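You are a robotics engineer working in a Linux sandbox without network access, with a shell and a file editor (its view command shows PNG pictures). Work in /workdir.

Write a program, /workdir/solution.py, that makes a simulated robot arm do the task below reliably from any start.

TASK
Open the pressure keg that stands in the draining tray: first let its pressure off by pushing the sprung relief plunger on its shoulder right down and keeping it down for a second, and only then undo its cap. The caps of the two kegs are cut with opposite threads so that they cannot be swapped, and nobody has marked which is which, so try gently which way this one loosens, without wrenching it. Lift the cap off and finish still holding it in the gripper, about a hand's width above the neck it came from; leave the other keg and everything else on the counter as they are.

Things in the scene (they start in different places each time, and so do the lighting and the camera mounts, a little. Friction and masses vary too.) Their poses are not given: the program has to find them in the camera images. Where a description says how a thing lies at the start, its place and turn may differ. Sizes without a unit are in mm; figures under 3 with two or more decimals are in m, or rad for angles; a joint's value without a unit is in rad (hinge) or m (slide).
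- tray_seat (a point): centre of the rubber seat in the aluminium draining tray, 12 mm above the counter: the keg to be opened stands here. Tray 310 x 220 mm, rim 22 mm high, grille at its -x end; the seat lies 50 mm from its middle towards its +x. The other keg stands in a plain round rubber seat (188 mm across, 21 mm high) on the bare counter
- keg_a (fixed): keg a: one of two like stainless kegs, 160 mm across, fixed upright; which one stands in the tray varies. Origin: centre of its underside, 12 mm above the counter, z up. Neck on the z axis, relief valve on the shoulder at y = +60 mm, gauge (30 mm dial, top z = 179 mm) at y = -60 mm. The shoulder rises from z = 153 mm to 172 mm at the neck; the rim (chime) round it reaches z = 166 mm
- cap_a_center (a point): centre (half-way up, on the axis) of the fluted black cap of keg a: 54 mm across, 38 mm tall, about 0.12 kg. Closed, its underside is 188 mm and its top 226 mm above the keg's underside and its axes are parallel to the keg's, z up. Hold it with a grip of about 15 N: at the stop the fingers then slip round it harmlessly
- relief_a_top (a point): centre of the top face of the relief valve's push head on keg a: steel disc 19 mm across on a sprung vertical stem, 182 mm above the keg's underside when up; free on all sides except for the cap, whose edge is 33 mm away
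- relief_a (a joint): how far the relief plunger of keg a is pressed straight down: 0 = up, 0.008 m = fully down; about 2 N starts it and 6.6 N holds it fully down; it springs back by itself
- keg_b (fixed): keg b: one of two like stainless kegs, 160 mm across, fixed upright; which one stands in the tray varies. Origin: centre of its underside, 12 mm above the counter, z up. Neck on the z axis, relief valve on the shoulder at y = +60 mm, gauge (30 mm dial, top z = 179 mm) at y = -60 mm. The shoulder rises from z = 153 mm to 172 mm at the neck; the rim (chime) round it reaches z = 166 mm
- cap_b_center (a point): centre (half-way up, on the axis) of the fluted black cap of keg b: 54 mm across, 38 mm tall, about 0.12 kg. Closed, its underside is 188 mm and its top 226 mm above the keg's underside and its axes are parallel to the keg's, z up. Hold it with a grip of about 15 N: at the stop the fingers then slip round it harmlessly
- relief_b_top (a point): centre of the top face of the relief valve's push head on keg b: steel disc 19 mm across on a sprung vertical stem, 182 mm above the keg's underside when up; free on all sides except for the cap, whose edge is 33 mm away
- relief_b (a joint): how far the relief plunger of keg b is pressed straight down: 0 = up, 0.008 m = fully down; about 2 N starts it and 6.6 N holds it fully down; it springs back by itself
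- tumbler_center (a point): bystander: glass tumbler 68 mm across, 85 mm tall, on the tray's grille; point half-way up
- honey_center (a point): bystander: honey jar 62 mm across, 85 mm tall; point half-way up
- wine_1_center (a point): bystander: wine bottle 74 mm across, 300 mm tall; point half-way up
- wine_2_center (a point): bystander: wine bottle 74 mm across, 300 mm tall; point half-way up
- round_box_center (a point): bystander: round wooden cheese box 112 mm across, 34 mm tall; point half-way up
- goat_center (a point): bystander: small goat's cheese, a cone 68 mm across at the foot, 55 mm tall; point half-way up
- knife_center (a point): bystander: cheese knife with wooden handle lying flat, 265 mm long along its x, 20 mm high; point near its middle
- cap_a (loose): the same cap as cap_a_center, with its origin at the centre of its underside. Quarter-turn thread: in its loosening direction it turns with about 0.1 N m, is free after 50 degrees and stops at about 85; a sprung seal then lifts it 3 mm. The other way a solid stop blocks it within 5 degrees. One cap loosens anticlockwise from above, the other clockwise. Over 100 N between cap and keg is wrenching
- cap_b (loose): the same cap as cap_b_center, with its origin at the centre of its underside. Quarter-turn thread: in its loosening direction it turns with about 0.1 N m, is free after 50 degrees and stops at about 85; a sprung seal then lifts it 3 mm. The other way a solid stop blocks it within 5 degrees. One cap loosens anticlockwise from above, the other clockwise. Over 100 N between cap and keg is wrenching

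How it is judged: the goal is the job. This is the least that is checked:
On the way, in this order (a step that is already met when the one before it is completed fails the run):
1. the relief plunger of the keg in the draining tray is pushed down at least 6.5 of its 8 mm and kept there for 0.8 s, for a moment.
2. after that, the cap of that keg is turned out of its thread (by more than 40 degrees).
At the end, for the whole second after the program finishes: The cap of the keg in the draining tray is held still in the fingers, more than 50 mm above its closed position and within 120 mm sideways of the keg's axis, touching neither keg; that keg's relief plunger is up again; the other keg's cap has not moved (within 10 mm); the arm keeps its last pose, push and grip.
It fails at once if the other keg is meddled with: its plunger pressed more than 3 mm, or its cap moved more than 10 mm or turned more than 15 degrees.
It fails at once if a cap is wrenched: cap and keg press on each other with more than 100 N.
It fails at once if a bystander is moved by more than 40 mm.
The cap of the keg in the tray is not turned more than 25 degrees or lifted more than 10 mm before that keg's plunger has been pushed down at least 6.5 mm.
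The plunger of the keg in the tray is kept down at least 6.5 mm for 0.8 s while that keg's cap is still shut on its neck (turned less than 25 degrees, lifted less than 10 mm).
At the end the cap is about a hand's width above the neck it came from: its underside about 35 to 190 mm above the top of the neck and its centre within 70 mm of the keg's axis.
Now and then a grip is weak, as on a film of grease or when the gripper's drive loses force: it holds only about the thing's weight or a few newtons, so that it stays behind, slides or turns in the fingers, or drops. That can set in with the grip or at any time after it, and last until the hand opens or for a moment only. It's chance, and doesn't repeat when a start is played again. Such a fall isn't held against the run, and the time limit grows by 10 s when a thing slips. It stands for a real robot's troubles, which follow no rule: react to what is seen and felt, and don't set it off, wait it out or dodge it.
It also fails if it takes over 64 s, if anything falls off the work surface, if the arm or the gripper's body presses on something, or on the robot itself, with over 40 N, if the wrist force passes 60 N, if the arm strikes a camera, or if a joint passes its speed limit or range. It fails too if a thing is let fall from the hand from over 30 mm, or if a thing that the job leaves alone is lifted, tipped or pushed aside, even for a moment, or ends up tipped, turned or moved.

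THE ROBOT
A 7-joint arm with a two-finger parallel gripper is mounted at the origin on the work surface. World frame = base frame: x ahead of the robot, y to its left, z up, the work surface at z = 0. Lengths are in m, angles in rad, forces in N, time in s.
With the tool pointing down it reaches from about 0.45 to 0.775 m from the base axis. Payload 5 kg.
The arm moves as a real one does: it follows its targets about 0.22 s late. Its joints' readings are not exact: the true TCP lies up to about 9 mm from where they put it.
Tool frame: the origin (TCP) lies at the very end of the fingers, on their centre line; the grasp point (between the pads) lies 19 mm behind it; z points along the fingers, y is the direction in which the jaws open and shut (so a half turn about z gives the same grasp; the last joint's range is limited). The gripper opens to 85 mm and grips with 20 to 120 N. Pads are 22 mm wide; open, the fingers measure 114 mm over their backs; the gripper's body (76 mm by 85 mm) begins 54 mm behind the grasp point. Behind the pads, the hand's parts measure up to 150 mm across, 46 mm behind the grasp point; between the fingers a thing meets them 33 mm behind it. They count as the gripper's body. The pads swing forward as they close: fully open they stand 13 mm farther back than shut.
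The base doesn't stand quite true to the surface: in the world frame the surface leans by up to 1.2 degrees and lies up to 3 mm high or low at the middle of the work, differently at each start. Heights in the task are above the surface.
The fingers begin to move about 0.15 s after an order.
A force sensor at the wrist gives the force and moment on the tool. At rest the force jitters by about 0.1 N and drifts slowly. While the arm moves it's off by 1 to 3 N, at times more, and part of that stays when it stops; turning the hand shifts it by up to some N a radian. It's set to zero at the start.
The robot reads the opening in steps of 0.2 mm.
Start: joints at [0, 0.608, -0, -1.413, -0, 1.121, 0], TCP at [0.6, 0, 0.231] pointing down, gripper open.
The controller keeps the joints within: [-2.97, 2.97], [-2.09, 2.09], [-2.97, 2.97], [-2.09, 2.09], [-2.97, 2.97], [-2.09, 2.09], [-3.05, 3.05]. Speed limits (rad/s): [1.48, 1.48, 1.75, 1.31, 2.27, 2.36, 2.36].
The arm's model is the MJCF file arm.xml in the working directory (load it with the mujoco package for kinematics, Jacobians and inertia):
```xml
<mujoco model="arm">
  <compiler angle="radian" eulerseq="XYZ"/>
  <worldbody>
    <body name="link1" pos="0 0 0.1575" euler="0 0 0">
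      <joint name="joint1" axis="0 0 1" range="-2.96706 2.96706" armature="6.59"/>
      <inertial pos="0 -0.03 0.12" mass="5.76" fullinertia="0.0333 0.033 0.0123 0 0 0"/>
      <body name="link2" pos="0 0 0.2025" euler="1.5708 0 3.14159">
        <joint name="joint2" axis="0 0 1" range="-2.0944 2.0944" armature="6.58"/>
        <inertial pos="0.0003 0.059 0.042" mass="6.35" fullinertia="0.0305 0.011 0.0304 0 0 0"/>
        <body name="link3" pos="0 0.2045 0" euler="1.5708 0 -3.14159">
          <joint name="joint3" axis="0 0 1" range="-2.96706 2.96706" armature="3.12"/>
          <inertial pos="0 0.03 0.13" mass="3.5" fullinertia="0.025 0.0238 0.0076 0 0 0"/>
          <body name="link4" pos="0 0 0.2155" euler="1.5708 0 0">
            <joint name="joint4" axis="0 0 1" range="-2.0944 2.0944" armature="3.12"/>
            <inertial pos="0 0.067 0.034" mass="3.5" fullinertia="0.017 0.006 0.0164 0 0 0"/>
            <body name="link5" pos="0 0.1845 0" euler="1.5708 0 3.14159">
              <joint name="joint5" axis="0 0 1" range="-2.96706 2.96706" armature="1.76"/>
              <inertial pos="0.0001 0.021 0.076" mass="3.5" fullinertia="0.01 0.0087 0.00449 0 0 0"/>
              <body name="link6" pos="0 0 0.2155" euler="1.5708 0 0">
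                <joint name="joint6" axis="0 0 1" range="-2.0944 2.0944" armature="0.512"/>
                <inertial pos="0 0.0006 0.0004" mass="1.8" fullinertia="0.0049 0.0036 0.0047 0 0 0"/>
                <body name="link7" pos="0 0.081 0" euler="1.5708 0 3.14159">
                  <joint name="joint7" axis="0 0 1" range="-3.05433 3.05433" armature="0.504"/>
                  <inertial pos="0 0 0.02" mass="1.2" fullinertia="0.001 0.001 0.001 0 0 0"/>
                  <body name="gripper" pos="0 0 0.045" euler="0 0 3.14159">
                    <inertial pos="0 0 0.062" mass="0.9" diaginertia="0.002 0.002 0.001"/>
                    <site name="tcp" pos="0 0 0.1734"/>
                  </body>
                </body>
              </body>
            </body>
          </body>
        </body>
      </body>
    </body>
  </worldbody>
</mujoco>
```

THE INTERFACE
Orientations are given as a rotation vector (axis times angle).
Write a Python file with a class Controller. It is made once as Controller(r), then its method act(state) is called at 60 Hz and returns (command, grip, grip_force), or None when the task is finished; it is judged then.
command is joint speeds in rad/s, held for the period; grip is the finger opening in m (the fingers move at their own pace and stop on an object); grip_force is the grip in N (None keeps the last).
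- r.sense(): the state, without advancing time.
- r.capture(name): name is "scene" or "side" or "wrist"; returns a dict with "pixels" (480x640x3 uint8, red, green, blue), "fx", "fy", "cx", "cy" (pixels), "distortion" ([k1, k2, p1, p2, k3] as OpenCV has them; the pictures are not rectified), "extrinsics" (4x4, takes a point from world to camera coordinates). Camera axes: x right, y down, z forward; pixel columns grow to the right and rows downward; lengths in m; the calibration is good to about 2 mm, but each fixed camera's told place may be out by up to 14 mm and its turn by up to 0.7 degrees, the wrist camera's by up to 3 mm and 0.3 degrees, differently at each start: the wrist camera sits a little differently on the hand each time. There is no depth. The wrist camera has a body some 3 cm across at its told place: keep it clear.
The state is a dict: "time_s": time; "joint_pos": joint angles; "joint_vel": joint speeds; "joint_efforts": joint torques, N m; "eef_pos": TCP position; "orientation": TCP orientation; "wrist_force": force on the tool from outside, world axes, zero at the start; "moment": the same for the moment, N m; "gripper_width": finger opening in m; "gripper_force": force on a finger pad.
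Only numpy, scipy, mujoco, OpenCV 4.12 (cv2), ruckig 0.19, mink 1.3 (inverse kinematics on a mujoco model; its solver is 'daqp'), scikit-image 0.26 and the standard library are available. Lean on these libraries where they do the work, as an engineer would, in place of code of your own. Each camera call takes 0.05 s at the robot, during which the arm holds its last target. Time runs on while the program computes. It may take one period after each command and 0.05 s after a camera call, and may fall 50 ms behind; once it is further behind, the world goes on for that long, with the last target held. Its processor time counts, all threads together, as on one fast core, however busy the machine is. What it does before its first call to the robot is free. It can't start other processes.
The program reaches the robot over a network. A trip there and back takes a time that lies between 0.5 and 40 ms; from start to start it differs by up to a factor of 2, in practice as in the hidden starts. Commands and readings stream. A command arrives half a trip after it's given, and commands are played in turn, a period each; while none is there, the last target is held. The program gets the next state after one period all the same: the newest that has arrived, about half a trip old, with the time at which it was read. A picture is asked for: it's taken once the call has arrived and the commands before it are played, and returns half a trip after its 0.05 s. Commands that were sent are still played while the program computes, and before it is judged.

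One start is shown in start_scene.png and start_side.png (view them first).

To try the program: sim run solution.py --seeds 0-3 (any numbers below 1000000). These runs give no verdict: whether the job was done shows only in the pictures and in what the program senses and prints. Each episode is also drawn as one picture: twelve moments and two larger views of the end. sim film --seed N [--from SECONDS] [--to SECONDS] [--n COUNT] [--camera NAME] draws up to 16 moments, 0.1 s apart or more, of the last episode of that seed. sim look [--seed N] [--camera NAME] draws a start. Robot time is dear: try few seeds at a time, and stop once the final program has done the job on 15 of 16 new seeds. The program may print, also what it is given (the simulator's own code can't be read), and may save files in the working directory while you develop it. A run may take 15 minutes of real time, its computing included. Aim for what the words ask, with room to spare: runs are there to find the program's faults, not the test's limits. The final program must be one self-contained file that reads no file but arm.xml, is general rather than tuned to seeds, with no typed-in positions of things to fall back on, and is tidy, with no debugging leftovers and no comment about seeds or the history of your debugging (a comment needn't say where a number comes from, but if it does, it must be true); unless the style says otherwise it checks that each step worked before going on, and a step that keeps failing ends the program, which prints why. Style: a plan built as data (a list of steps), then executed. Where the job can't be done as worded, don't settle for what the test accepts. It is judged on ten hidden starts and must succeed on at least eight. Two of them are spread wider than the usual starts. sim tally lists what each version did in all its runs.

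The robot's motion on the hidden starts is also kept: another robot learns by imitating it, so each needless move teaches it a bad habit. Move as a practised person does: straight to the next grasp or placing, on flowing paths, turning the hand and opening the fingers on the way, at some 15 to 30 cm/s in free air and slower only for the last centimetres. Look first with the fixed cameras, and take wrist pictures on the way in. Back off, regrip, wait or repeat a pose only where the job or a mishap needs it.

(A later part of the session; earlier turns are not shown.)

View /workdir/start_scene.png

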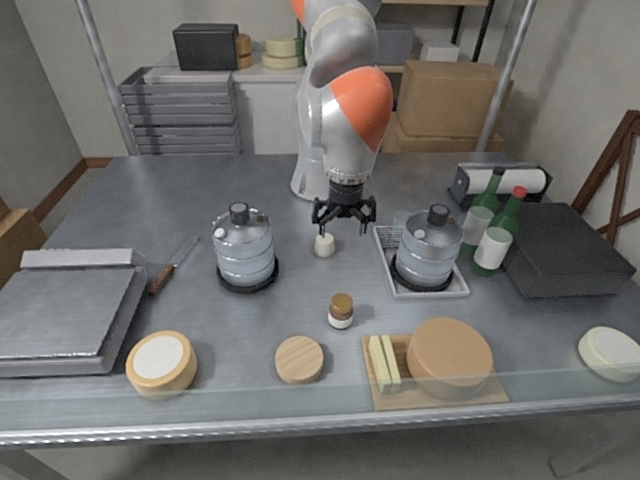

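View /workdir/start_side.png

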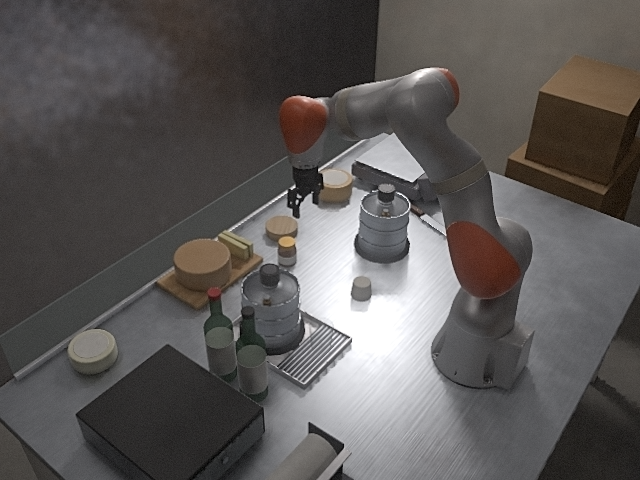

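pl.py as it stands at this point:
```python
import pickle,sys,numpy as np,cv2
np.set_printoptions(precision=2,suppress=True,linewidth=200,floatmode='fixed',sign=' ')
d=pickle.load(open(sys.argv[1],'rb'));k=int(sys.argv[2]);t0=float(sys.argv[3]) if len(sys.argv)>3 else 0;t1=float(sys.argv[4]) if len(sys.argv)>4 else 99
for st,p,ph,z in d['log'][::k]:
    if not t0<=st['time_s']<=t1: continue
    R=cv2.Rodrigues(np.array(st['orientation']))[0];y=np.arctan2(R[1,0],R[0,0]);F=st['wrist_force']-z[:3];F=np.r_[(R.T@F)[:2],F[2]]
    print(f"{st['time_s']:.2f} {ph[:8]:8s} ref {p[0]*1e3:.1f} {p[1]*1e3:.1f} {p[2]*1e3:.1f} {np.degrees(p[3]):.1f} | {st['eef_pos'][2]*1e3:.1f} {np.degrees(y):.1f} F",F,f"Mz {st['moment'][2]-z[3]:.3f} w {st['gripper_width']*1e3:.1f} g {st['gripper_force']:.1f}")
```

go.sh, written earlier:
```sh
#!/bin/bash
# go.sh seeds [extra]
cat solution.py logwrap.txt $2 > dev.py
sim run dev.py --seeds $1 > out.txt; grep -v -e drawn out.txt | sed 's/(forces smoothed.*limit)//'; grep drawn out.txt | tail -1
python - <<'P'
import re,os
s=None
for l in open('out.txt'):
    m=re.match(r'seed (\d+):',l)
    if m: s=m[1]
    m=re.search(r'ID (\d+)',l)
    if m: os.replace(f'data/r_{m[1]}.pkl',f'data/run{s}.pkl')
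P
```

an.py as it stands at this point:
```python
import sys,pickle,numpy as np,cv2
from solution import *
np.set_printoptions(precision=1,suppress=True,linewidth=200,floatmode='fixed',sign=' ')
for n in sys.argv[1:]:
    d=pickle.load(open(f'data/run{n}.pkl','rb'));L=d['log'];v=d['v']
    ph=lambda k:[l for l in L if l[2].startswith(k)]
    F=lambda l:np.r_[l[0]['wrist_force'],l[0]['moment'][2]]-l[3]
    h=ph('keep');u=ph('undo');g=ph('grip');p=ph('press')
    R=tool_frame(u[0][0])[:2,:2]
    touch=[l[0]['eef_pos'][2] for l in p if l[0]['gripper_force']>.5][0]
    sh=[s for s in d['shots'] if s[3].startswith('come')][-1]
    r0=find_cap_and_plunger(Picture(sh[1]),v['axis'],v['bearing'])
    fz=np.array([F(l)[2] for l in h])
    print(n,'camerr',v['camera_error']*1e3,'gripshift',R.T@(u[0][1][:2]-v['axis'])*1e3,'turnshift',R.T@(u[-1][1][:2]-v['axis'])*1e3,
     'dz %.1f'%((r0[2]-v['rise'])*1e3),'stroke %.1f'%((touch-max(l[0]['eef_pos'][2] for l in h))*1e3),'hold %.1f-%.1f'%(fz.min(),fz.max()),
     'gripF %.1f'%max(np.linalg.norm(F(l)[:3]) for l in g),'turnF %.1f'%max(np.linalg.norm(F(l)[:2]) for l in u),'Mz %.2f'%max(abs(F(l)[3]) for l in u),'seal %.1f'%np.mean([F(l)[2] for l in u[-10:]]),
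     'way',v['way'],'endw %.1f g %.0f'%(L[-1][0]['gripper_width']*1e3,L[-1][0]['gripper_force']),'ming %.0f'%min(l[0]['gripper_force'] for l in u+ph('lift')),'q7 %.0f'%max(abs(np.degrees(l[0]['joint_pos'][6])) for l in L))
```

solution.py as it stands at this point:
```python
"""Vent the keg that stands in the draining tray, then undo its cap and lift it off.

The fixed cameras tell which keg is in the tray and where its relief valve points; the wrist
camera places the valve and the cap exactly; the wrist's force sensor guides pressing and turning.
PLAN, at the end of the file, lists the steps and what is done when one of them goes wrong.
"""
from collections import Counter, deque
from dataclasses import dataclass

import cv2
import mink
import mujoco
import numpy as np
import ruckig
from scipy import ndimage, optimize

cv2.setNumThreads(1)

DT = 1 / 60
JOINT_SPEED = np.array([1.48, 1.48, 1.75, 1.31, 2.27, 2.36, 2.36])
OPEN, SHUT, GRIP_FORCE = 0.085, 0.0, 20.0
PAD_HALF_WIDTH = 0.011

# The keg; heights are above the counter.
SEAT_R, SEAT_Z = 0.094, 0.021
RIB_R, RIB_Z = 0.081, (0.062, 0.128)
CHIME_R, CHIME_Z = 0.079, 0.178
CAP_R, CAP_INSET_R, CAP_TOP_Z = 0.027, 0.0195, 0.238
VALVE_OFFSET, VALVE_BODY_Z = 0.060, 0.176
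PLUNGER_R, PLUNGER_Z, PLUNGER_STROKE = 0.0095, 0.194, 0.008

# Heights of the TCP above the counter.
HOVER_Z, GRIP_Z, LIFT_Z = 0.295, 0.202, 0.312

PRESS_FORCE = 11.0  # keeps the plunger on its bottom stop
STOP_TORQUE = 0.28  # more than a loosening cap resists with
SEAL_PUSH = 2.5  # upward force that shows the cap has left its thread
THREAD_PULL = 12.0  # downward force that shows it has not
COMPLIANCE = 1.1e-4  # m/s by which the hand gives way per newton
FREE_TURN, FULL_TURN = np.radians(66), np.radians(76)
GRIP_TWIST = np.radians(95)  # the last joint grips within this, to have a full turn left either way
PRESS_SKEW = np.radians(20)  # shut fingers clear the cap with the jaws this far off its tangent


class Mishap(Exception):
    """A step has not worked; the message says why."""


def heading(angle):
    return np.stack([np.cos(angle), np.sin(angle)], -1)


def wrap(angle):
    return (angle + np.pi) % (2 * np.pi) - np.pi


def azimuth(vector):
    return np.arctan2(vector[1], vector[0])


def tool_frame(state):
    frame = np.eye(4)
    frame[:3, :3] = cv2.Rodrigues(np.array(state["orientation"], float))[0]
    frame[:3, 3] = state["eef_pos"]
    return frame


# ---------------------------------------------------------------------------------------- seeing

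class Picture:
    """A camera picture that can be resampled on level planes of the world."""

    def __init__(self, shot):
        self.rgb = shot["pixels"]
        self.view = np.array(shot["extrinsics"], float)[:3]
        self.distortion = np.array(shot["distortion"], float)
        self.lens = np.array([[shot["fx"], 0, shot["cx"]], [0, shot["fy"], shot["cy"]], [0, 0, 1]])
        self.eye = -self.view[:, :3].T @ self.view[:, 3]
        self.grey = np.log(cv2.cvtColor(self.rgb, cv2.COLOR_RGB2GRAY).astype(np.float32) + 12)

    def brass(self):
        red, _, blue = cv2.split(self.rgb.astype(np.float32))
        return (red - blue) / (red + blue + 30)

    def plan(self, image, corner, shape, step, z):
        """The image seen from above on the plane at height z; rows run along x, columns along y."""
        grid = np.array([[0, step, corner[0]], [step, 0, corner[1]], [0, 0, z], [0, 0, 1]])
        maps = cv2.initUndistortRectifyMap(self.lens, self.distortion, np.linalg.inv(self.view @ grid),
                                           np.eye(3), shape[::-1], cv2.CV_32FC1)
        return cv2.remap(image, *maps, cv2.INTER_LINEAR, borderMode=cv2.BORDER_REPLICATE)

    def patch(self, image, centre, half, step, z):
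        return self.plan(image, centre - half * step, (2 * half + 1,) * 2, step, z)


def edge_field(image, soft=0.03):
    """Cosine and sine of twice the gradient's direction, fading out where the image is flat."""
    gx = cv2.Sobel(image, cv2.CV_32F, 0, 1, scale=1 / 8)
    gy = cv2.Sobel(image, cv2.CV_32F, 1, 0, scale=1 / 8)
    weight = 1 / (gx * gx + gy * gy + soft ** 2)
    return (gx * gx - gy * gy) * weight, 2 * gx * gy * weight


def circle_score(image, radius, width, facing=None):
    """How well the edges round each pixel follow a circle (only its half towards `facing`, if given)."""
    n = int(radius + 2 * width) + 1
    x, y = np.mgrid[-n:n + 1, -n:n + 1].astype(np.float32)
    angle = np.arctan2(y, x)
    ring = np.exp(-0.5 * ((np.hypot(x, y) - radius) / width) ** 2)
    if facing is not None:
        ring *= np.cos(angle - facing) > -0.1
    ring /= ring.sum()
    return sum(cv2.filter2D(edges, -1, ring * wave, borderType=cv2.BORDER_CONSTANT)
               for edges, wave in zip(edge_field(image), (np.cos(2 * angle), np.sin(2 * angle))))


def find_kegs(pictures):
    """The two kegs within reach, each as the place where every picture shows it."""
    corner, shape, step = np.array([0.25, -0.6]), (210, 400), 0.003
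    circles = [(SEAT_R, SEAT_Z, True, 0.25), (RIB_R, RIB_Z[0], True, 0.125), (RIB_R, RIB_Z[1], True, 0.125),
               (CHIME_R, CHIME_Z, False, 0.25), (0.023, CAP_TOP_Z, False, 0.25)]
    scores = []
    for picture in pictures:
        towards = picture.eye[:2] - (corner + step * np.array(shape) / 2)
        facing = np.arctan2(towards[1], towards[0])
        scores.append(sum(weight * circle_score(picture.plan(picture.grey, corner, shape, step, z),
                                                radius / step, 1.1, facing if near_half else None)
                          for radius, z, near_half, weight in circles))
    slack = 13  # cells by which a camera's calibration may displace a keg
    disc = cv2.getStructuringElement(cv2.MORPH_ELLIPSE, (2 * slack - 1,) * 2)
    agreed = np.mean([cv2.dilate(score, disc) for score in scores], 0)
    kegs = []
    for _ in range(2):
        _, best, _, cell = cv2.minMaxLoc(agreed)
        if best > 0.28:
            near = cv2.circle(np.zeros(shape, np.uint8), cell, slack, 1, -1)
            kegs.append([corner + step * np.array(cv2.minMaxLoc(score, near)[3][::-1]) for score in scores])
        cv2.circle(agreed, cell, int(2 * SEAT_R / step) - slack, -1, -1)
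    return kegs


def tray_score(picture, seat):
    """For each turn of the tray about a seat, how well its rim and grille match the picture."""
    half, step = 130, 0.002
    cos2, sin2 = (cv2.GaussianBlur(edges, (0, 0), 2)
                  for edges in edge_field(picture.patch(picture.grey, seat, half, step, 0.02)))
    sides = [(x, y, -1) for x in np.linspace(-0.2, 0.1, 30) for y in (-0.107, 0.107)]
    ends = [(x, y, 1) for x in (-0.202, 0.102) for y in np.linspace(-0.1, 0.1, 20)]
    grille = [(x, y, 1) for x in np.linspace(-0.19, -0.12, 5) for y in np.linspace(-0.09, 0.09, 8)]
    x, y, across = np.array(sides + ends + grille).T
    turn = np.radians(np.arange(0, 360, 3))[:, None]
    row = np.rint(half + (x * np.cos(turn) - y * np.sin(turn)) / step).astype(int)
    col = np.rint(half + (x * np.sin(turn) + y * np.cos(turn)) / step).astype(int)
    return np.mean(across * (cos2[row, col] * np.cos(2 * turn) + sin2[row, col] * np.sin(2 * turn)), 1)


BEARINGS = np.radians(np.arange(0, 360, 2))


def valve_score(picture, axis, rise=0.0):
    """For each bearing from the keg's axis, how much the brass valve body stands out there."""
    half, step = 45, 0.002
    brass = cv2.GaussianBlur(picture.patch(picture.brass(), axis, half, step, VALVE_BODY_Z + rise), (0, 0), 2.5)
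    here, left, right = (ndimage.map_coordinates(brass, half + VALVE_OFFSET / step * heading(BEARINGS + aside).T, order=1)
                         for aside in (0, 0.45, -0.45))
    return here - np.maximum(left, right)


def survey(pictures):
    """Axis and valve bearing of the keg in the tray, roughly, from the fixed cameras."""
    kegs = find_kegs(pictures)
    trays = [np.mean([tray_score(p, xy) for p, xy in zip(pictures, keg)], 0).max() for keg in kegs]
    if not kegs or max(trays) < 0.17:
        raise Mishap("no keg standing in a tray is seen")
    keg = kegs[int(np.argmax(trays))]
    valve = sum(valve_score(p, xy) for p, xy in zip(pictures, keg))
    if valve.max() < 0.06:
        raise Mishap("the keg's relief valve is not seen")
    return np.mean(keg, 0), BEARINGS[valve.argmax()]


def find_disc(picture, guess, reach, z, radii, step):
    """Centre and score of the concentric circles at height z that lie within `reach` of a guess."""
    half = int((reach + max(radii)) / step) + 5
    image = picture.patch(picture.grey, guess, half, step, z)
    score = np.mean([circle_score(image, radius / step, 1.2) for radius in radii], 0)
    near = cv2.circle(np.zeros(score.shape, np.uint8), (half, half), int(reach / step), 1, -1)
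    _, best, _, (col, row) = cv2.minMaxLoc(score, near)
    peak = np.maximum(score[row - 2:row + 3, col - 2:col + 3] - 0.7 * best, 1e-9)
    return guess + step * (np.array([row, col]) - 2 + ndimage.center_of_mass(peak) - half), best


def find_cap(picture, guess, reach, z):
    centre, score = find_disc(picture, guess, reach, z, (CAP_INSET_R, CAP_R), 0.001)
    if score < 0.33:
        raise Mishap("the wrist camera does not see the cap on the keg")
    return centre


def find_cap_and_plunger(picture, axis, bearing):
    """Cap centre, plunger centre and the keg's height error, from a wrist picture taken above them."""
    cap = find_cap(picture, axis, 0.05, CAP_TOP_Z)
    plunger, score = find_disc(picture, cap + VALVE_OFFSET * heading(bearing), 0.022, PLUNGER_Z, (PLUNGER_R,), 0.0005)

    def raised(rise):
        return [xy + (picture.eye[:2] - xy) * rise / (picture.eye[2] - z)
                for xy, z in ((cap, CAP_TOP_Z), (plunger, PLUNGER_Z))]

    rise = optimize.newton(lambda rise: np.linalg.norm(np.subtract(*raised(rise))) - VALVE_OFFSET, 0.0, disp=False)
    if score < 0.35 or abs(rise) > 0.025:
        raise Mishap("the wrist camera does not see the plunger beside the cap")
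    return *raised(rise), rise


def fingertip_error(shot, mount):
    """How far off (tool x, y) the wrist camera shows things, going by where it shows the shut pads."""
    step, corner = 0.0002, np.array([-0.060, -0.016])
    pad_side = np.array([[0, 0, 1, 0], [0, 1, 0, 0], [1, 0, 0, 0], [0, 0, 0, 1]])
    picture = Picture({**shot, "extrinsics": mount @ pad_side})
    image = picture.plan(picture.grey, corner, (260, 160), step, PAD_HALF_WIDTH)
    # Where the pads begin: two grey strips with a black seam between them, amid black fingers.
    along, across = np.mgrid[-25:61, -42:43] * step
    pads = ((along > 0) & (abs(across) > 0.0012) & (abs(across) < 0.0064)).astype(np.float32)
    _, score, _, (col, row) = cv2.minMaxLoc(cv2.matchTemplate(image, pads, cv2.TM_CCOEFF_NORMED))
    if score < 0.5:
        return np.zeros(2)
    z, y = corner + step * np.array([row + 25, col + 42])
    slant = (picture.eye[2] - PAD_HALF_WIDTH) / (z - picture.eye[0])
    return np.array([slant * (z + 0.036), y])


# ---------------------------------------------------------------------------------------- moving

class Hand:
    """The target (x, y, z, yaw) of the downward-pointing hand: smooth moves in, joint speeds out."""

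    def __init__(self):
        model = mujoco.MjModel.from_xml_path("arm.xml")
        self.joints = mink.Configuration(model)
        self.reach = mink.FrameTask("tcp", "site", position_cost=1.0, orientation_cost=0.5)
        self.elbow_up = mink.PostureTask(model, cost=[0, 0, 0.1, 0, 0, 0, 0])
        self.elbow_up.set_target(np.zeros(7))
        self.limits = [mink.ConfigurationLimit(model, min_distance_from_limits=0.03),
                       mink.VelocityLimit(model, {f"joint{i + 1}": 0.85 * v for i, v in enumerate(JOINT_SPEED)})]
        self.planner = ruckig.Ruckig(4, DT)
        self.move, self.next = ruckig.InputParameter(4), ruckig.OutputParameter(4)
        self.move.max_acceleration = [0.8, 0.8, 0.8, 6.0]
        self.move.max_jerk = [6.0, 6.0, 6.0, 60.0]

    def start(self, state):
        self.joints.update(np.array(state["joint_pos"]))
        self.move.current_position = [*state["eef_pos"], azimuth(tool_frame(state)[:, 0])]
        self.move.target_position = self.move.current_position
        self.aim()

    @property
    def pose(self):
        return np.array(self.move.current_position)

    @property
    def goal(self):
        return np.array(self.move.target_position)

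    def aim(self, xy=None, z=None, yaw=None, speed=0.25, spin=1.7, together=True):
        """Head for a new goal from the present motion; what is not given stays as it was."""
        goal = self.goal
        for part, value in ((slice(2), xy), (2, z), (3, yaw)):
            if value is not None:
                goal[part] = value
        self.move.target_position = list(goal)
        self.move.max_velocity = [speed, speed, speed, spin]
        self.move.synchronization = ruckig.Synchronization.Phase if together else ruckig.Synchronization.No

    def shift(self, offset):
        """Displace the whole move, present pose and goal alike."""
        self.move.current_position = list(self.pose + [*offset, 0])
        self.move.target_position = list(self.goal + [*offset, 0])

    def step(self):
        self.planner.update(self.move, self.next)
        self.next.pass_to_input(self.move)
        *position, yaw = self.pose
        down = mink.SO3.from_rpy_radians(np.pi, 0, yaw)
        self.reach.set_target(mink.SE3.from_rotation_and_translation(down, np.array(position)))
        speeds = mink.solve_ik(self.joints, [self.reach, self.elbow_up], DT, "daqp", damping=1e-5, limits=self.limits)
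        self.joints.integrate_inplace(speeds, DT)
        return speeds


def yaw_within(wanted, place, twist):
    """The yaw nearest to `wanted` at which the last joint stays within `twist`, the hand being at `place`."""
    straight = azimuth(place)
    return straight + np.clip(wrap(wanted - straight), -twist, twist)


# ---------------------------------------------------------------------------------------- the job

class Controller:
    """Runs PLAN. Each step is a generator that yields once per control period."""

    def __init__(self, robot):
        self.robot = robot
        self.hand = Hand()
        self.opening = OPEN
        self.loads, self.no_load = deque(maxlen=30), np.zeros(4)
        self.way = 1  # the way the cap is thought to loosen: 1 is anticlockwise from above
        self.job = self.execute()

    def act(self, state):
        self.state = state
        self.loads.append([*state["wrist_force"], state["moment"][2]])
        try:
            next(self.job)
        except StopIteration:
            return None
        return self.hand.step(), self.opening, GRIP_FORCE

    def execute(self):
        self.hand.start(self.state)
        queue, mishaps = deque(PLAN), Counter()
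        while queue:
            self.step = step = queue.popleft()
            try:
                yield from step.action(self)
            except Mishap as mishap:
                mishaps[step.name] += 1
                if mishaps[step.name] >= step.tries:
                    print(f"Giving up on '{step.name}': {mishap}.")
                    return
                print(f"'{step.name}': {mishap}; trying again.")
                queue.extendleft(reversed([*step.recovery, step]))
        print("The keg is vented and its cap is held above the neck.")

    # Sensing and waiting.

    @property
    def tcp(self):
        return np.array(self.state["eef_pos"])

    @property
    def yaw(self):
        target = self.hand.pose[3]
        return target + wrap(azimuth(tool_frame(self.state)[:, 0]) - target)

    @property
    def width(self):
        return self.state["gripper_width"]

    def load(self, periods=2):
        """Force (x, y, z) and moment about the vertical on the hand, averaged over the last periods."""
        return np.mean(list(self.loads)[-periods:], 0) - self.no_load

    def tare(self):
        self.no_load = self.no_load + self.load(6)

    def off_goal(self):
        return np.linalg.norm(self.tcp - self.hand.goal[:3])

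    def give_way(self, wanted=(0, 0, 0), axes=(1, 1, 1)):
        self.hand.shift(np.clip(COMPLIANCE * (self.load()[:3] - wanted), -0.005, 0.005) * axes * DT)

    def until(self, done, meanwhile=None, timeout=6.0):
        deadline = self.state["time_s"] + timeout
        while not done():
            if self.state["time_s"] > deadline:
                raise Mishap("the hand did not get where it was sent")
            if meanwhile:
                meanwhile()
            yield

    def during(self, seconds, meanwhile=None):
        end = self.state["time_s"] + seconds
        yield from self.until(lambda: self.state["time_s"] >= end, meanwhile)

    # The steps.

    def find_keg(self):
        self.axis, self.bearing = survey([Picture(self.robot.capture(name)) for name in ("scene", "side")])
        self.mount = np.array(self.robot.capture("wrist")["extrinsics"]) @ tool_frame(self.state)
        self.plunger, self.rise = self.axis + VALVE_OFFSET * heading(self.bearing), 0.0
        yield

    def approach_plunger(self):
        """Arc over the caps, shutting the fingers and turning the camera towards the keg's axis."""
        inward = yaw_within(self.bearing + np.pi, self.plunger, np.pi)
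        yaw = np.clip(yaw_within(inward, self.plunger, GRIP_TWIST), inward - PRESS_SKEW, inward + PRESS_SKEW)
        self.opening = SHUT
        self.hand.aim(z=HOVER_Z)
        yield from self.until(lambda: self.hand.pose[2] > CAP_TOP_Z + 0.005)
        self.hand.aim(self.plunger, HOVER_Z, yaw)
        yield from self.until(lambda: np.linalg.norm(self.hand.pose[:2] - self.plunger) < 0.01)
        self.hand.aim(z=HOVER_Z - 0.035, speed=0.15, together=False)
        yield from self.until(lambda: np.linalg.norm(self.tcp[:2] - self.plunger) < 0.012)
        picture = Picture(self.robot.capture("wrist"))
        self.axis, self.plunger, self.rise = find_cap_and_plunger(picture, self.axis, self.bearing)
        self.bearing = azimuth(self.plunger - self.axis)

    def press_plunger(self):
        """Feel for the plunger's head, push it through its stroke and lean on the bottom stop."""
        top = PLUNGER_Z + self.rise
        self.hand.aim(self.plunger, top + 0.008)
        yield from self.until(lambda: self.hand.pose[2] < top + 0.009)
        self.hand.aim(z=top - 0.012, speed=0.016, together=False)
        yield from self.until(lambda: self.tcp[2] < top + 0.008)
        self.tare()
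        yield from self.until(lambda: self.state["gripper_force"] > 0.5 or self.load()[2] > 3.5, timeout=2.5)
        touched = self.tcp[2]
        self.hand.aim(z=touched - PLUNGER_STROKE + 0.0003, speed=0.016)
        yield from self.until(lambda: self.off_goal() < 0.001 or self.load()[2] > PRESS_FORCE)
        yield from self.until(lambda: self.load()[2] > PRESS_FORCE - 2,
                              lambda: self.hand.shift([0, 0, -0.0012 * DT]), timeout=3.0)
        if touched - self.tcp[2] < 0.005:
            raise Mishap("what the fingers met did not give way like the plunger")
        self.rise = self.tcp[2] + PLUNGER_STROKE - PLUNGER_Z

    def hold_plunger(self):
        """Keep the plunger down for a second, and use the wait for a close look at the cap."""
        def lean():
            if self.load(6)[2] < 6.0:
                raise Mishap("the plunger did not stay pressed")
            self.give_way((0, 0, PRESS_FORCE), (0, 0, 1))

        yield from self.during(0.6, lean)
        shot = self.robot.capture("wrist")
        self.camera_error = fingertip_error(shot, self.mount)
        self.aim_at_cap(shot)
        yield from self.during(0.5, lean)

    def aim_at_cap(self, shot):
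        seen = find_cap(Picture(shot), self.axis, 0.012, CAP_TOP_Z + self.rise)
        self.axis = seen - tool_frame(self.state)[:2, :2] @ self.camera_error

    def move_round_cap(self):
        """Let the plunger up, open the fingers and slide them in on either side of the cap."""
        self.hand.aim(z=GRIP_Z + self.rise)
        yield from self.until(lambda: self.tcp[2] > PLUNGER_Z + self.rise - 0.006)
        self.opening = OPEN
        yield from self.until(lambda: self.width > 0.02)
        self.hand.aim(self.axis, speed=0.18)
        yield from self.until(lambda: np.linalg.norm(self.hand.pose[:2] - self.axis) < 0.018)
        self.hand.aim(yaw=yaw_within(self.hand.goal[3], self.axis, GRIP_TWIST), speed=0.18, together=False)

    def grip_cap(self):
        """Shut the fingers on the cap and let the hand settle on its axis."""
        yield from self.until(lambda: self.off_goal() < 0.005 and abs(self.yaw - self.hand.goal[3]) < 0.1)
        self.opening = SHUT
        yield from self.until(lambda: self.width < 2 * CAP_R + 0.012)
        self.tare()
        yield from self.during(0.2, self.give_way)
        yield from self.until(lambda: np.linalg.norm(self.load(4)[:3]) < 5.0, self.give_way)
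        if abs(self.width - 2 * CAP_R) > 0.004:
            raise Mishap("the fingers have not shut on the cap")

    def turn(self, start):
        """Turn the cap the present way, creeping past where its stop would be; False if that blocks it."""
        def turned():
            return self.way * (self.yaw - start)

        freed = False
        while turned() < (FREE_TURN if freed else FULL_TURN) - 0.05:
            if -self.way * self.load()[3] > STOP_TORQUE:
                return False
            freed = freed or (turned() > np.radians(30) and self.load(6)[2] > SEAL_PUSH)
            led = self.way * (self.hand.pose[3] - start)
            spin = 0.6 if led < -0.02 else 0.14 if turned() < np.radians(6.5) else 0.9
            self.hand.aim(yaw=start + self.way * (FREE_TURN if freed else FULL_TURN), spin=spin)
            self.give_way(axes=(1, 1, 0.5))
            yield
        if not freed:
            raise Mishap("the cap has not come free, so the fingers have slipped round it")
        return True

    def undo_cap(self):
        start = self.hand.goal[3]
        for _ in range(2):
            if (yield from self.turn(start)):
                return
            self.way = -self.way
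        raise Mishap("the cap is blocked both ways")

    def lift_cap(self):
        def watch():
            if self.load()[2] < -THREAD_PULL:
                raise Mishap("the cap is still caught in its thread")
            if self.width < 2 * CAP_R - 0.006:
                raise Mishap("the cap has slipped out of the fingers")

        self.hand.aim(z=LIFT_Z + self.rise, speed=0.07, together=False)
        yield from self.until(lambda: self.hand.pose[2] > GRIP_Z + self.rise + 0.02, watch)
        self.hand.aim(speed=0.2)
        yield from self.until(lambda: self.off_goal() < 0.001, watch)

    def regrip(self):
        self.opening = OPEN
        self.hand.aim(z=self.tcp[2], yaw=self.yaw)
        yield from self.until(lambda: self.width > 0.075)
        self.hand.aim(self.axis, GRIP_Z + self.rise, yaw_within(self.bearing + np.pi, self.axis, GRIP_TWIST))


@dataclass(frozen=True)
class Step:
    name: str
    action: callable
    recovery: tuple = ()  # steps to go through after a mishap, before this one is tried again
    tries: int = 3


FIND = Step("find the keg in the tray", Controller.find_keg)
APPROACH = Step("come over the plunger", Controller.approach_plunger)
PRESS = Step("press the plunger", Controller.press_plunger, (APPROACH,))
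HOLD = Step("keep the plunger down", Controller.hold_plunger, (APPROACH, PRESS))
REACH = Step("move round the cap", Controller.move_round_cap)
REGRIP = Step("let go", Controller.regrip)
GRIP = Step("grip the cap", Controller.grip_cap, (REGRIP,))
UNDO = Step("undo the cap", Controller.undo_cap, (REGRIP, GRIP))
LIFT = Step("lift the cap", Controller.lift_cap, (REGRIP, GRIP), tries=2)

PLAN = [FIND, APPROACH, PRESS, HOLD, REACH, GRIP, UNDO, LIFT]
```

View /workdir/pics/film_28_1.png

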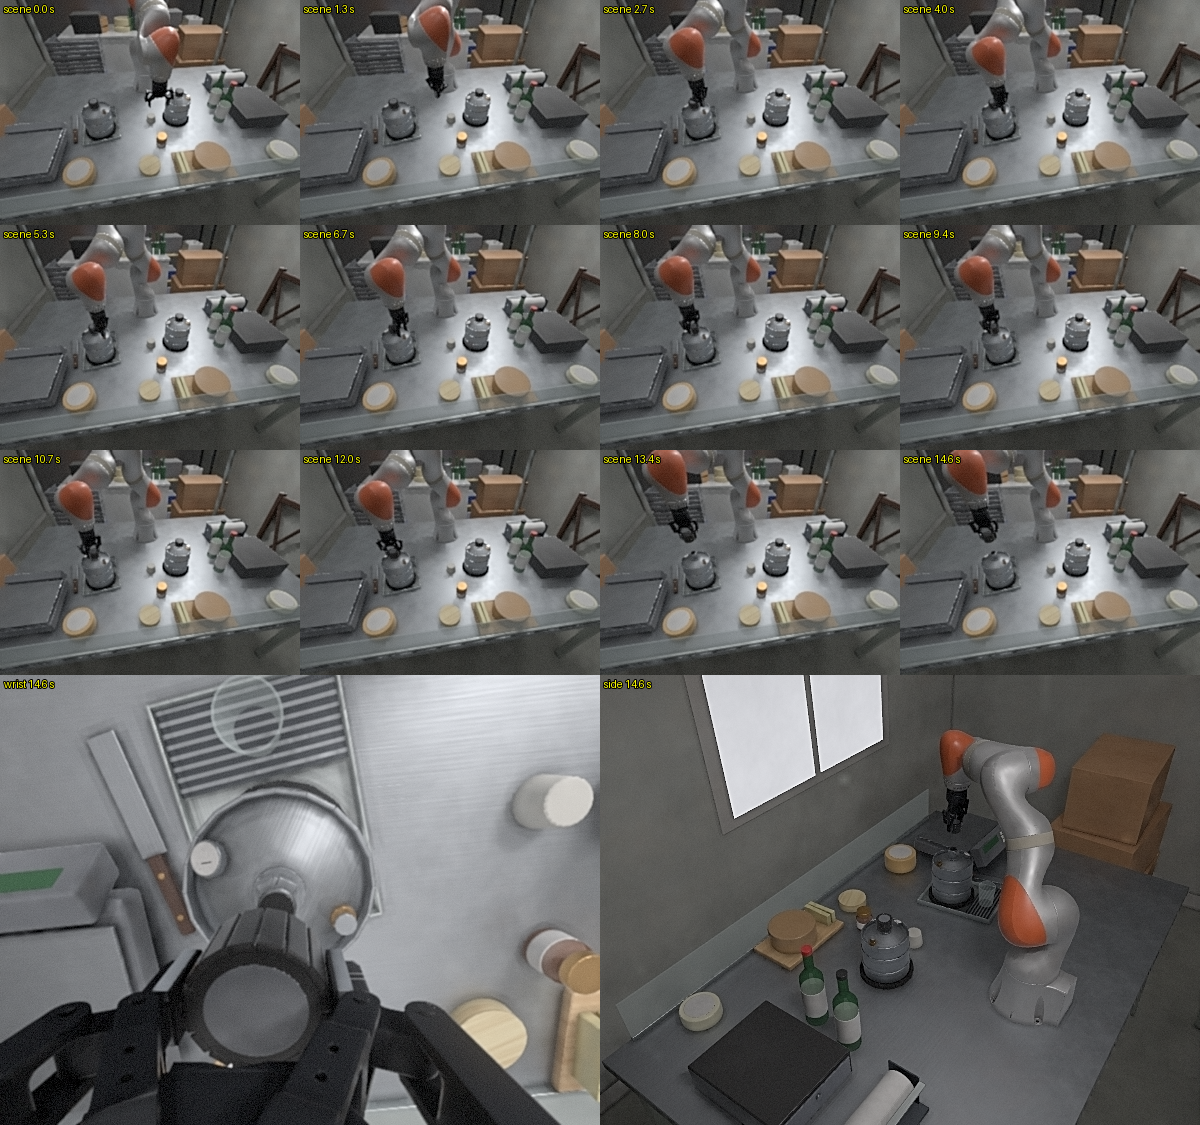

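```bash
cd /workdir; python pl.py data/run2.pkl 2 8.1 9.0| cut -c1-130; python - <<'E'
import re
s=open('solution.py').read()
def rep(a,b):
    global s
    assert s.count(a)==1,a
    s=s.replace(a,b)
def body(name,nxt,new):
    global s
    i=s.index(f'    def {name}(');j=s.index(nxt,i+10)
    s=s[:i]+new+s[j:]
rep('''STOP_TORQUE = 0.28  # more than a loosening cap resists with
SEAL_PUSH = 2.5  # upward force that shows the cap has left its thread
THREAD_PULL = 12.0  # downward force that shows it has not
''','''STOP_TORQUE = 0.25  # more than a loosening cap resists with
SEAL_PUSH = 3.0  # upward force that shows the cap is leaving its thread
THREAD_PULL = 8.0  # downward force that shows it has not left it
''')
rep('''FREE_TURN, FULL_TURN = np.radians(66), np.radians(76)
GRIP_TWIST = np.radians(95)  #''','''STOP_ZONE = np.radians([3.5, 6.3])  # turn over which a cap turned the wrong way meets its stop
FREE_TURN = np.radians(23)  # from feeling the seal's push to the middle of the cap's free range
FULL_TURN = np.radians(80)
GRIP_TWIST = np.radians(92)  #''')
body('aim','    def shift','''    def aim(self, xy=None, z=None, yaw=None, speed=0.25, spin=1.7, together=True, sinking=0.0, turning=0.0):
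        """Head for a goal (what is not given stays as it was), arriving at rest or still sinking or turning."""
        goal = self.goal
        for part, value in ((slice(2), xy), (2, z), (3, yaw)):
            if value is not None:
                goal[part] = value
        self.move.target_position = list(goal)
        self.move.target_velocity = [0, 0, -sinking, turning]
        self.move.max_velocity = [speed, speed, speed, spin]
        self.move.synchronization = ruckig.Synchronization.Phase if together else ruckig.Synchronization.No

    @property
    def arriving(self):
        """True in the last period of a move."""
        return self.next.trajectory.duration - self.next.time < DT

''')
body('press_plunger','    def hold_plunger','''    def press_plunger(self):
        """Feel for the plunger's head, push it through its stroke and lean on the bottom stop."""
        top, feeling = PLUNGER_Z + self.rise, 0.016
        self.hand.aim(self.plunger, top + 0.008, sinking=feeling)
        yield from self.arrive()
        self.hand.aim(z=top - 0.012, speed=feeling, together=False)
        yield from self.until(lambda: self.tcp[2] < top + 0.006)
        self.tare()
        yield from self.until(lambda: self.squeeze > 0.5 or self.load()[2] > 3.0, timeout=2.5)
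        touched = self.tcp[2] + (0 if self.squeeze > 0.5 else 0.003)  # the wrist feels it later than the pads
        self.hand.aim(z=touched - PLUNGER_STROKE, speed=feeling)
        yield from self.until(lambda: self.off_goal() < 0.0008 or self.load()[2] > PRESS_FORCE)
        yield from self.until(lambda: self.load()[2] > PRESS_FORCE - 2,
                              lambda: self.hand.shift([0, 0, -0.0012 * DT]), timeout=8.0)
        if touched - self.tcp[2] < 0.0065:
            raise Mishap("what the fingers met did not give way like the plunger")
        self.rise = self.tcp[2] + PLUNGER_STROKE - PLUNGER_Z

''')
rep('''    def load(self,''','''    @property
    def squeeze(self):
        return self.state["gripper_force"]

    def load(self,''')
rep('''    def during(self''','''    def arrive(self):
        yield
        yield from self.until(lambda: self.hand.arriving)

    def during(self''')
body('turn','    def lift_cap','''    def turned(self, start):
        return self.way * (self.yaw - start)

    def blocked(self):
        return -self.way * self.load()[3] > STOP_TORQUE

    def try_way(self):
        """Creep through the turn in which the stop would be met, and change the way if it is."""
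        creep = np.radians(3.2)
        self.hand.aim(yaw=self.grip_yaw + self.way * STOP_ZONE[0], spin=0.25, turning=self.way * creep)
        yield from self.arrive()
        self.hand.aim(yaw=self.grip_yaw + self.way * 2 * STOP_ZONE[1], spin=creep)
        yield from self.until(lambda: self.blocked() or self.turned(self.grip_yaw) > STOP_ZONE[1], self.give_way)
        if self.blocked():
            self.way = -self.way

    def undo_cap(self):
        """Turn until the seal has been pushing the cap up for long enough to be sure it is free."""
        unpushed = 0.0
        while self.turned(self.grip_yaw) < unpushed + FREE_TURN - np.radians(3):
            if self.load(6)[2] < SEAL_PUSH:
                unpushed = max(unpushed, self.turned(self.grip_yaw))
            if self.blocked():
                self.way = -self.way
                raise Mishap("the cap has met a stop")
            if unpushed + FREE_TURN > FULL_TURN or self.squeeze < WEAK_GRIP:
                raise Mishap("the fingers are slipping round the cap")
            self.hand.aim(yaw=self.grip_yaw + self.way * (unpushed + FREE_TURN), spin=0.9)
            self.give_way(axes=(1, 1, 0.5))
            yield
        self.free = True

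    def tug_cap(self):
        """Pull gently to learn whether the cap had already left its thread."""
        start = self.hand.pose[2]
        self.hand.aim(z=start + 0.005, speed=0.003)
        yield from self.until(lambda: self.load()[2] < -THREAD_PULL or self.tcp[2] > start + 0.003)
        self.free = self.load()[2] > -THREAD_PULL
        if not self.free:
            self.hand.aim(z=start, speed=0.02)
            yield from self.during(0.3)
            yield from self.until(lambda: abs(self.load(4)[2]) < SEAL_PUSH, self.give_way)

''')
rep('''            raise Mishap("the fingers have not shut on the cap")
''','''            raise Mishap("the fingers have not shut on the cap")
        self.grip_yaw = self.hand.goal[3]
''')
rep('''OPEN, SHUT, GRIP_FORCE = 0.085, 0.0, 20.0
''','''OPEN, SHUT = 0.085, 0.0
GRIP_FORCE, WEAK_GRIP = 20.0, 8.0
''')
rep('''        self.job = self''','''        self.free = False  # whether the cap is out of its thread
        self.job = self''')
rep('''            try:
                yield from step.action(self)''','''            if step.unless_free and self.free:
                continue
            try:
                yield from step.action(self)''')
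rep('''    tries: int = 3
''','''    tries: int = 3
    unless_free: bool = False  # needed only while the cap is in its thread
''')
s=s[:s.index('UNDO = Step')]+'''TUG = Step("tug at the cap", Controller.tug_cap)
TRY = Step("try which way the cap loosens", Controller.try_way, unless_free=True)
UNDO = Step("undo the cap", Controller.undo_cap, (REGRIP, GRIP, TUG, TRY), tries=4, unless_free=True)
LIFT = Step("lift the cap", Controller.lift_cap, tries=1)

PLAN = [FIND, APPROACH, PRESS, HOLD, REACH, GRIP, TRY, UNDO, LIFT]
'''
open('solution.py','w').write(s)
a=open('an.py').read().replace("u=ph('undo')","u=ph('try')+ph('undo')");open('an.py','w').write(a)
E
./go.sh 4-11; python an.py 4 5 6 7 8 9 10 11
```

```text
8.11 undo the ref 469.9 124.2 209.3 -55.0 | 209.2 -56.7 F [-0.43 -0.50 -0.12] Mz -0.053 w 54.2 g 21.1
8.14 undo the ref 469.9 124.2 209.3 -54.8 | 209.2 -56.5 F [-0.63 -0.10 -0.55] Mz -0.064 w 54.2 g 21.1
8.18 undo the ref 469.9 124.2 209.3 -54.5 | 209.2 -56.3 F [-0.37 -0.01 -0.83] Mz -0.063 w 54.2 g 21.2
8.21 undo the ref 469.9 124.2 209.3 -54.2 | 209.2 -56.0 F [-0.60  0.05 -1.13] Mz -0.055 w 54.2 g 21.2
8.24 undo the ref 469.9 124.2 209.3 -54.0 | 209.2 -55.8 F [-0.65 -0.24 -1.13] Mz -0.060 w 54.2 g 21.2
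8.28 undo the ref 469.9 124.2 209.3 -53.7 | 209.2 -55.5 F [-0.48  0.10 -1.04] Mz -0.056 w 54.2 g 21.2
8.31 undo the ref 469.9 124.2 209.3 -53.4 | 209.2 -55.2 F [-0.75 -0.35 -1.27] Mz -0.055 w 54.2 g 21.2
8.34 undo the ref 469.9 124.2 209.3 -53.2 | 209.2 -55.0 F [-0.50 -0.23 -0.92] Mz -0.052 w 54.2 g 21.2
8.38 undo the ref 469.9 124.2 209.3 -52.9 | 209.2 -54.7 F [-0.57 -0.06 -1.13] Mz -0.055 w 54.2 g 21.2
8.41 undo the ref 469.9 124.2 209.2 -52.6 | 209.2 -54.4 F [-0.19 -0.40 -0.80] Mz -0.053 w 54.2 g 21.2
8.44 undo the ref 469.9 124.2 209.2 -52.4 | 209.2 -54.2 F [ 0.31 -0.24 -0.94] Mz -0.056 w 54.2 g 21.2
8.47 undo the ref 469.9 124.2 209.2 -52.1 | 209.2 -53.9 F [ 0.38 -0.41 -0.60] Mz -0.052 w 54.2 g 21.2
8.51 undo the ref 469.9 124.2 209.2 -51.8 | 209.2 -53.6 F [-0.14 -0.03 -0.95] Mz -0.055 w 54.2 g 21.2
8.54 undo the ref 469.9 124.2 209.2 -51.6 | 209.2 -53.4 F [-0.18 -0.54 -0.82] Mz -0.050 w 54.2 g 21.2
8.57 undo the ref 469.9 124.2 209.2 -51.3 | 209.2 -53.1 F [-0.24 -0.05 -1.15] Mz -0.078 w 54.2 g 21.2
8.61 undo the ref 469.9 124.2 209.2 -51.0 | 209.2 -52.8 F [-0.34 -0.06 -1.15] Mz -0.149 w 54.2 g 21.2
8.64 undo the ref 469.9 124.2 209.2 -50.8 | 209.2 -52.6 F [ 0.07 -0.14 -0.68] Mz -0.248 w 54.2 g 21.1
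8.68 undo the ref 469.9 124.3 209.2 -50.5 | 209.2 -52.3 F [-0.62 -0.41 -0.41] Mz -0.377 w 54.2 g 21.1
8.71 undo the ref 469.9 124.3 209.2 -50.3 | 209.2 -52.1 F [-0.33 -0.16 -1.01] Mz -0.510 w 54.2 g 21.1
8.74 undo the ref 469.9 124.3 209.2 -50.3 | 209.2 -51.8 F [-0.31 -0.45 -0.99] Mz -0.647 w 54.2 g 21.1
8.78 undo the ref 469.9 124.3 209.2 -50.6 | 209.2 -51.5 F [-0.22  0.01 -0.85] Mz -0.804 w 54.2 g 21.1
8.81 undo the ref 469.9 124.3 209.2 -51.3 | 209.2 -51.3 F [-2.98 -0.14  1.25] Mz -0.773 w 54.2 g 21.1
8.84 undo the ref 469.9 124.3 209.2 -52.2 | 209.2 -51.1 F [-3.08  0.13  1.57] Mz -0.772 w 54.0 g 21.0
8.88 undo the ref 469.9 124.3 209.2 -53.3 | 209.2 -51.0 F [-1.75  0.10  0.62] Mz -0.878 w 54.0 g 20.9
8.91 undo the ref 469.9 124.3 209.2 -54.5 | 209.2 -51.0 F [-2.22  0.06  0.85] Mz -0.801 w 54.0 g 20.9
8.94 undo the ref 469.9 124.3 209.2 -55.6 | 209.2 -51.2 F [-2.24  0.21  0.76] Mz -0.610 w 54.0 g 21.0
8.97 undo the ref 469.9 124.3 209.2 -56.8 | 209.2 -51.6 F [-1.75  0.21  0.91] Mz -0.357 w 54.0 g 21.2
seed 4: ran (21.35 s, 0.06 s of it while the program computed)
  peaks : {'wrist_N': 15.77, 'joint_speed': 0.71}
  printed:
    'undo the cap': the fingers are slipping round the cap; trying again.
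    'undo the cap': the fingers are slipping round the cap; trying again.
    The keg is vented and its cap is held above the neck.
    ID 91291389  find@0.0 come@0.2 press@2.1 keep@4.0 move@5.1 grip@6.1 try@7.1 undo@8.5 let@8.9 grip@9.3 tug@10.3 try@11.0 undo@12.5 let@13.8 grip@14.1 tug@15.6 try@16.3 undo@16.7 lift@18.4
seed 5: ran (12.92 s, 0.05 s of it while the program computed)
  peaks : {'wrist_N': 13.34, 'joint_speed': 0.5}
  printed:
    The keg is vented and its cap is held above the neck.
    ID 93597729  find@0.0 come@0.2 press@1.9 keep@4.2 move@5.3 grip@6.3 try@7.2 undo@8.6 lift@10.0
seed 6: ran (13.43 s, 0.06 s of it while the program computed)
  peaks : {'wrist_N': 13.2, 'joint_speed': 0.68}
  printed:
    The keg is vented and its cap is held above the neck.
    ID 89927705  find@0.0 come@0.2 press@2.3 keep@4.7 move@5.8 grip@6.8 try@8.2 undo@8.6 lift@10.5
seed 7: ran (13.3 s, 0.05 s of it while the program computed)
  peaks : {'wrist_N': 12.83, 'joint_speed': 0.66}
  printed:
    The keg is vented and its cap is held above the neck.
    ID 99431088  find@0.0 come@0.2 press@1.8 keep@4.5 move@5.6 grip@6.7 try@7.5 undo@9.0 lift@10.4
seed 8: ran (16.19 s, 0.05 s of it while the program computed)
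  peaks : {'wrist_N': 14.25, 'joint_speed': 0.71}
  printed:
    'undo the cap': the fingers are slipping round the cap; trying again.
    The keg is vented and its cap is held above the neck.
    ID 94178311  find@0.0 come@0.2 press@2.1 keep@4.2 move@5.2 grip@6.3 try@7.5 undo@9.0 let@10.3 grip@10.6 tug@12.1 lift@13.3
seed 9: ran (12.94 s, 0.05 s of it while the program computed)
  peaks : {'wrist_N': 13.39, 'joint_speed': 0.67}
  printed:
    The keg is vented and its cap is held above the neck.
    ID 100302421  find@0.0 come@0.2 press@1.8 keep@4.1 move@5.2 grip@6.2 try@7.1 undo@8.3 lift@10.0
seed 10: ran (13.44 s, 0.05 s of it while the program computed)
  peaks : {'wrist_N': 13.04, 'joint_speed': 0.58}
  printed:
    The keg is vented and its cap is held above the neck.
    ID 93005923  find@0.0 come@0.2 press@2.4 keep@4.6 move@5.7 grip@6.8 try@7.9 undo@8.8 lift@10.6
seed 11: ran (19.82 s, 0.05 s of it while the program computed)
  peaks : {'wrist_N': 35.86, 'joint_speed': 0.84}
  printed:
    'press the plunger': what the fingers met did not give way like the plunger; trying again.
    'come over the plunger': the wrist camera does not see the plunger beside the cap; trying again.
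    'undo the cap': the fingers are slipping round the cap; trying again.
    The keg is vented and its cap is held above the neck.
    ID 94073438  find@0.0 come@0.2 press@1.6 come@3.1 press@3.6 keep@6.2 move@7.3 grip@8.4 try@9.3 undo@10.8 let@12.1 grip@12.4 tug@14.2 try@14.9 undo@15.2 lift@16.9
8 run
seed 11 drawn, picture: /workdir/pics/film_36_11.png
4 camerr [ 1.0  0.2] gripshift [-0.0  0.1] turnshift [-0.0 -0.0] dz -4.6 stroke 7.9 hold 9.4-13.5 gripF 14.6 turnF 4.0 Mz 1.51 seal 4.0 way -1 endw 53.8 g 26 ming 9 q7 149
5 camerr [ 2.0  0.6] gripshift [-0.0 -0.0] turnshift [-0.2 -0.1] dz -0.2 stroke 7.9 hold 9.3-13.3 gripF 15.1 turnF 2.8 Mz 0.10 seal 5.1 way 1 endw 54.0 g 22 ming 21 q7 73
6 camerr [-2.3  1.4] gripshift [ 0.0 -0.0] turnshift [-0.3 -0.2] dz 0.5 stroke 8.0 hold 9.3-12.3 gripF 17.1 turnF 8.4 Mz 0.30 seal 4.7 way -1 endw 54.0 g 21 ming 20 q7 156
7 camerr [-1.4 -0.6] gripshift [-0.0 -0.0] turnshift [-0.2 -0.2] dz 3.4 stroke 8.1 hold 9.3-13.0 gripF 12.7 turnF 2.6 Mz 0.10 seal 4.6 way 1 endw 53.8 g 21 ming 21 q7 92
8 camerr [-2.5 -0.6] gripshift [ 0.0 -0.0] turnshift [ 0.1 -0.4] dz -2.9 stroke 7.9 hold 9.6-13.9 gripF 15.5 turnF 3.0 Mz 0.06 seal 2.1 way 1 endw 53.6 g 27 ming 21 q7 123
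9 camerr [-1.4  1.4] gripshift [-0.0  0.0] turnshift [-0.1  0.1] dz -2.2 stroke 8.0 hold 9.3-12.8 gripF 11.7 turnF 2.3 Mz 0.49 seal 4.7 way -1 endw 54.0 g 22 ming 21 q7 151
10 camerr [-2.1 -1.2] gripshift [-0.0 -0.0] turnshift [-0.3 -0.2] dz -1.2 stroke 8.0 hold 9.4-12.7 gripF 15.8 turnF 4.7 Mz 0.28 seal 4.2 way -1 endw 54.0 g 22 ming 20 q7 159
11 camerr [-2.7  1.4] gripshift [-0.0  0.1] turnshift [ 0.1  0.1] dz -3.9 stroke 8.0 hold 9.6-14.3 gripF 16.7 turnF 3.3 Mz 1.24 seal 4.8 way -1 endw 54.0 g 25 ming 19 q7 160
```

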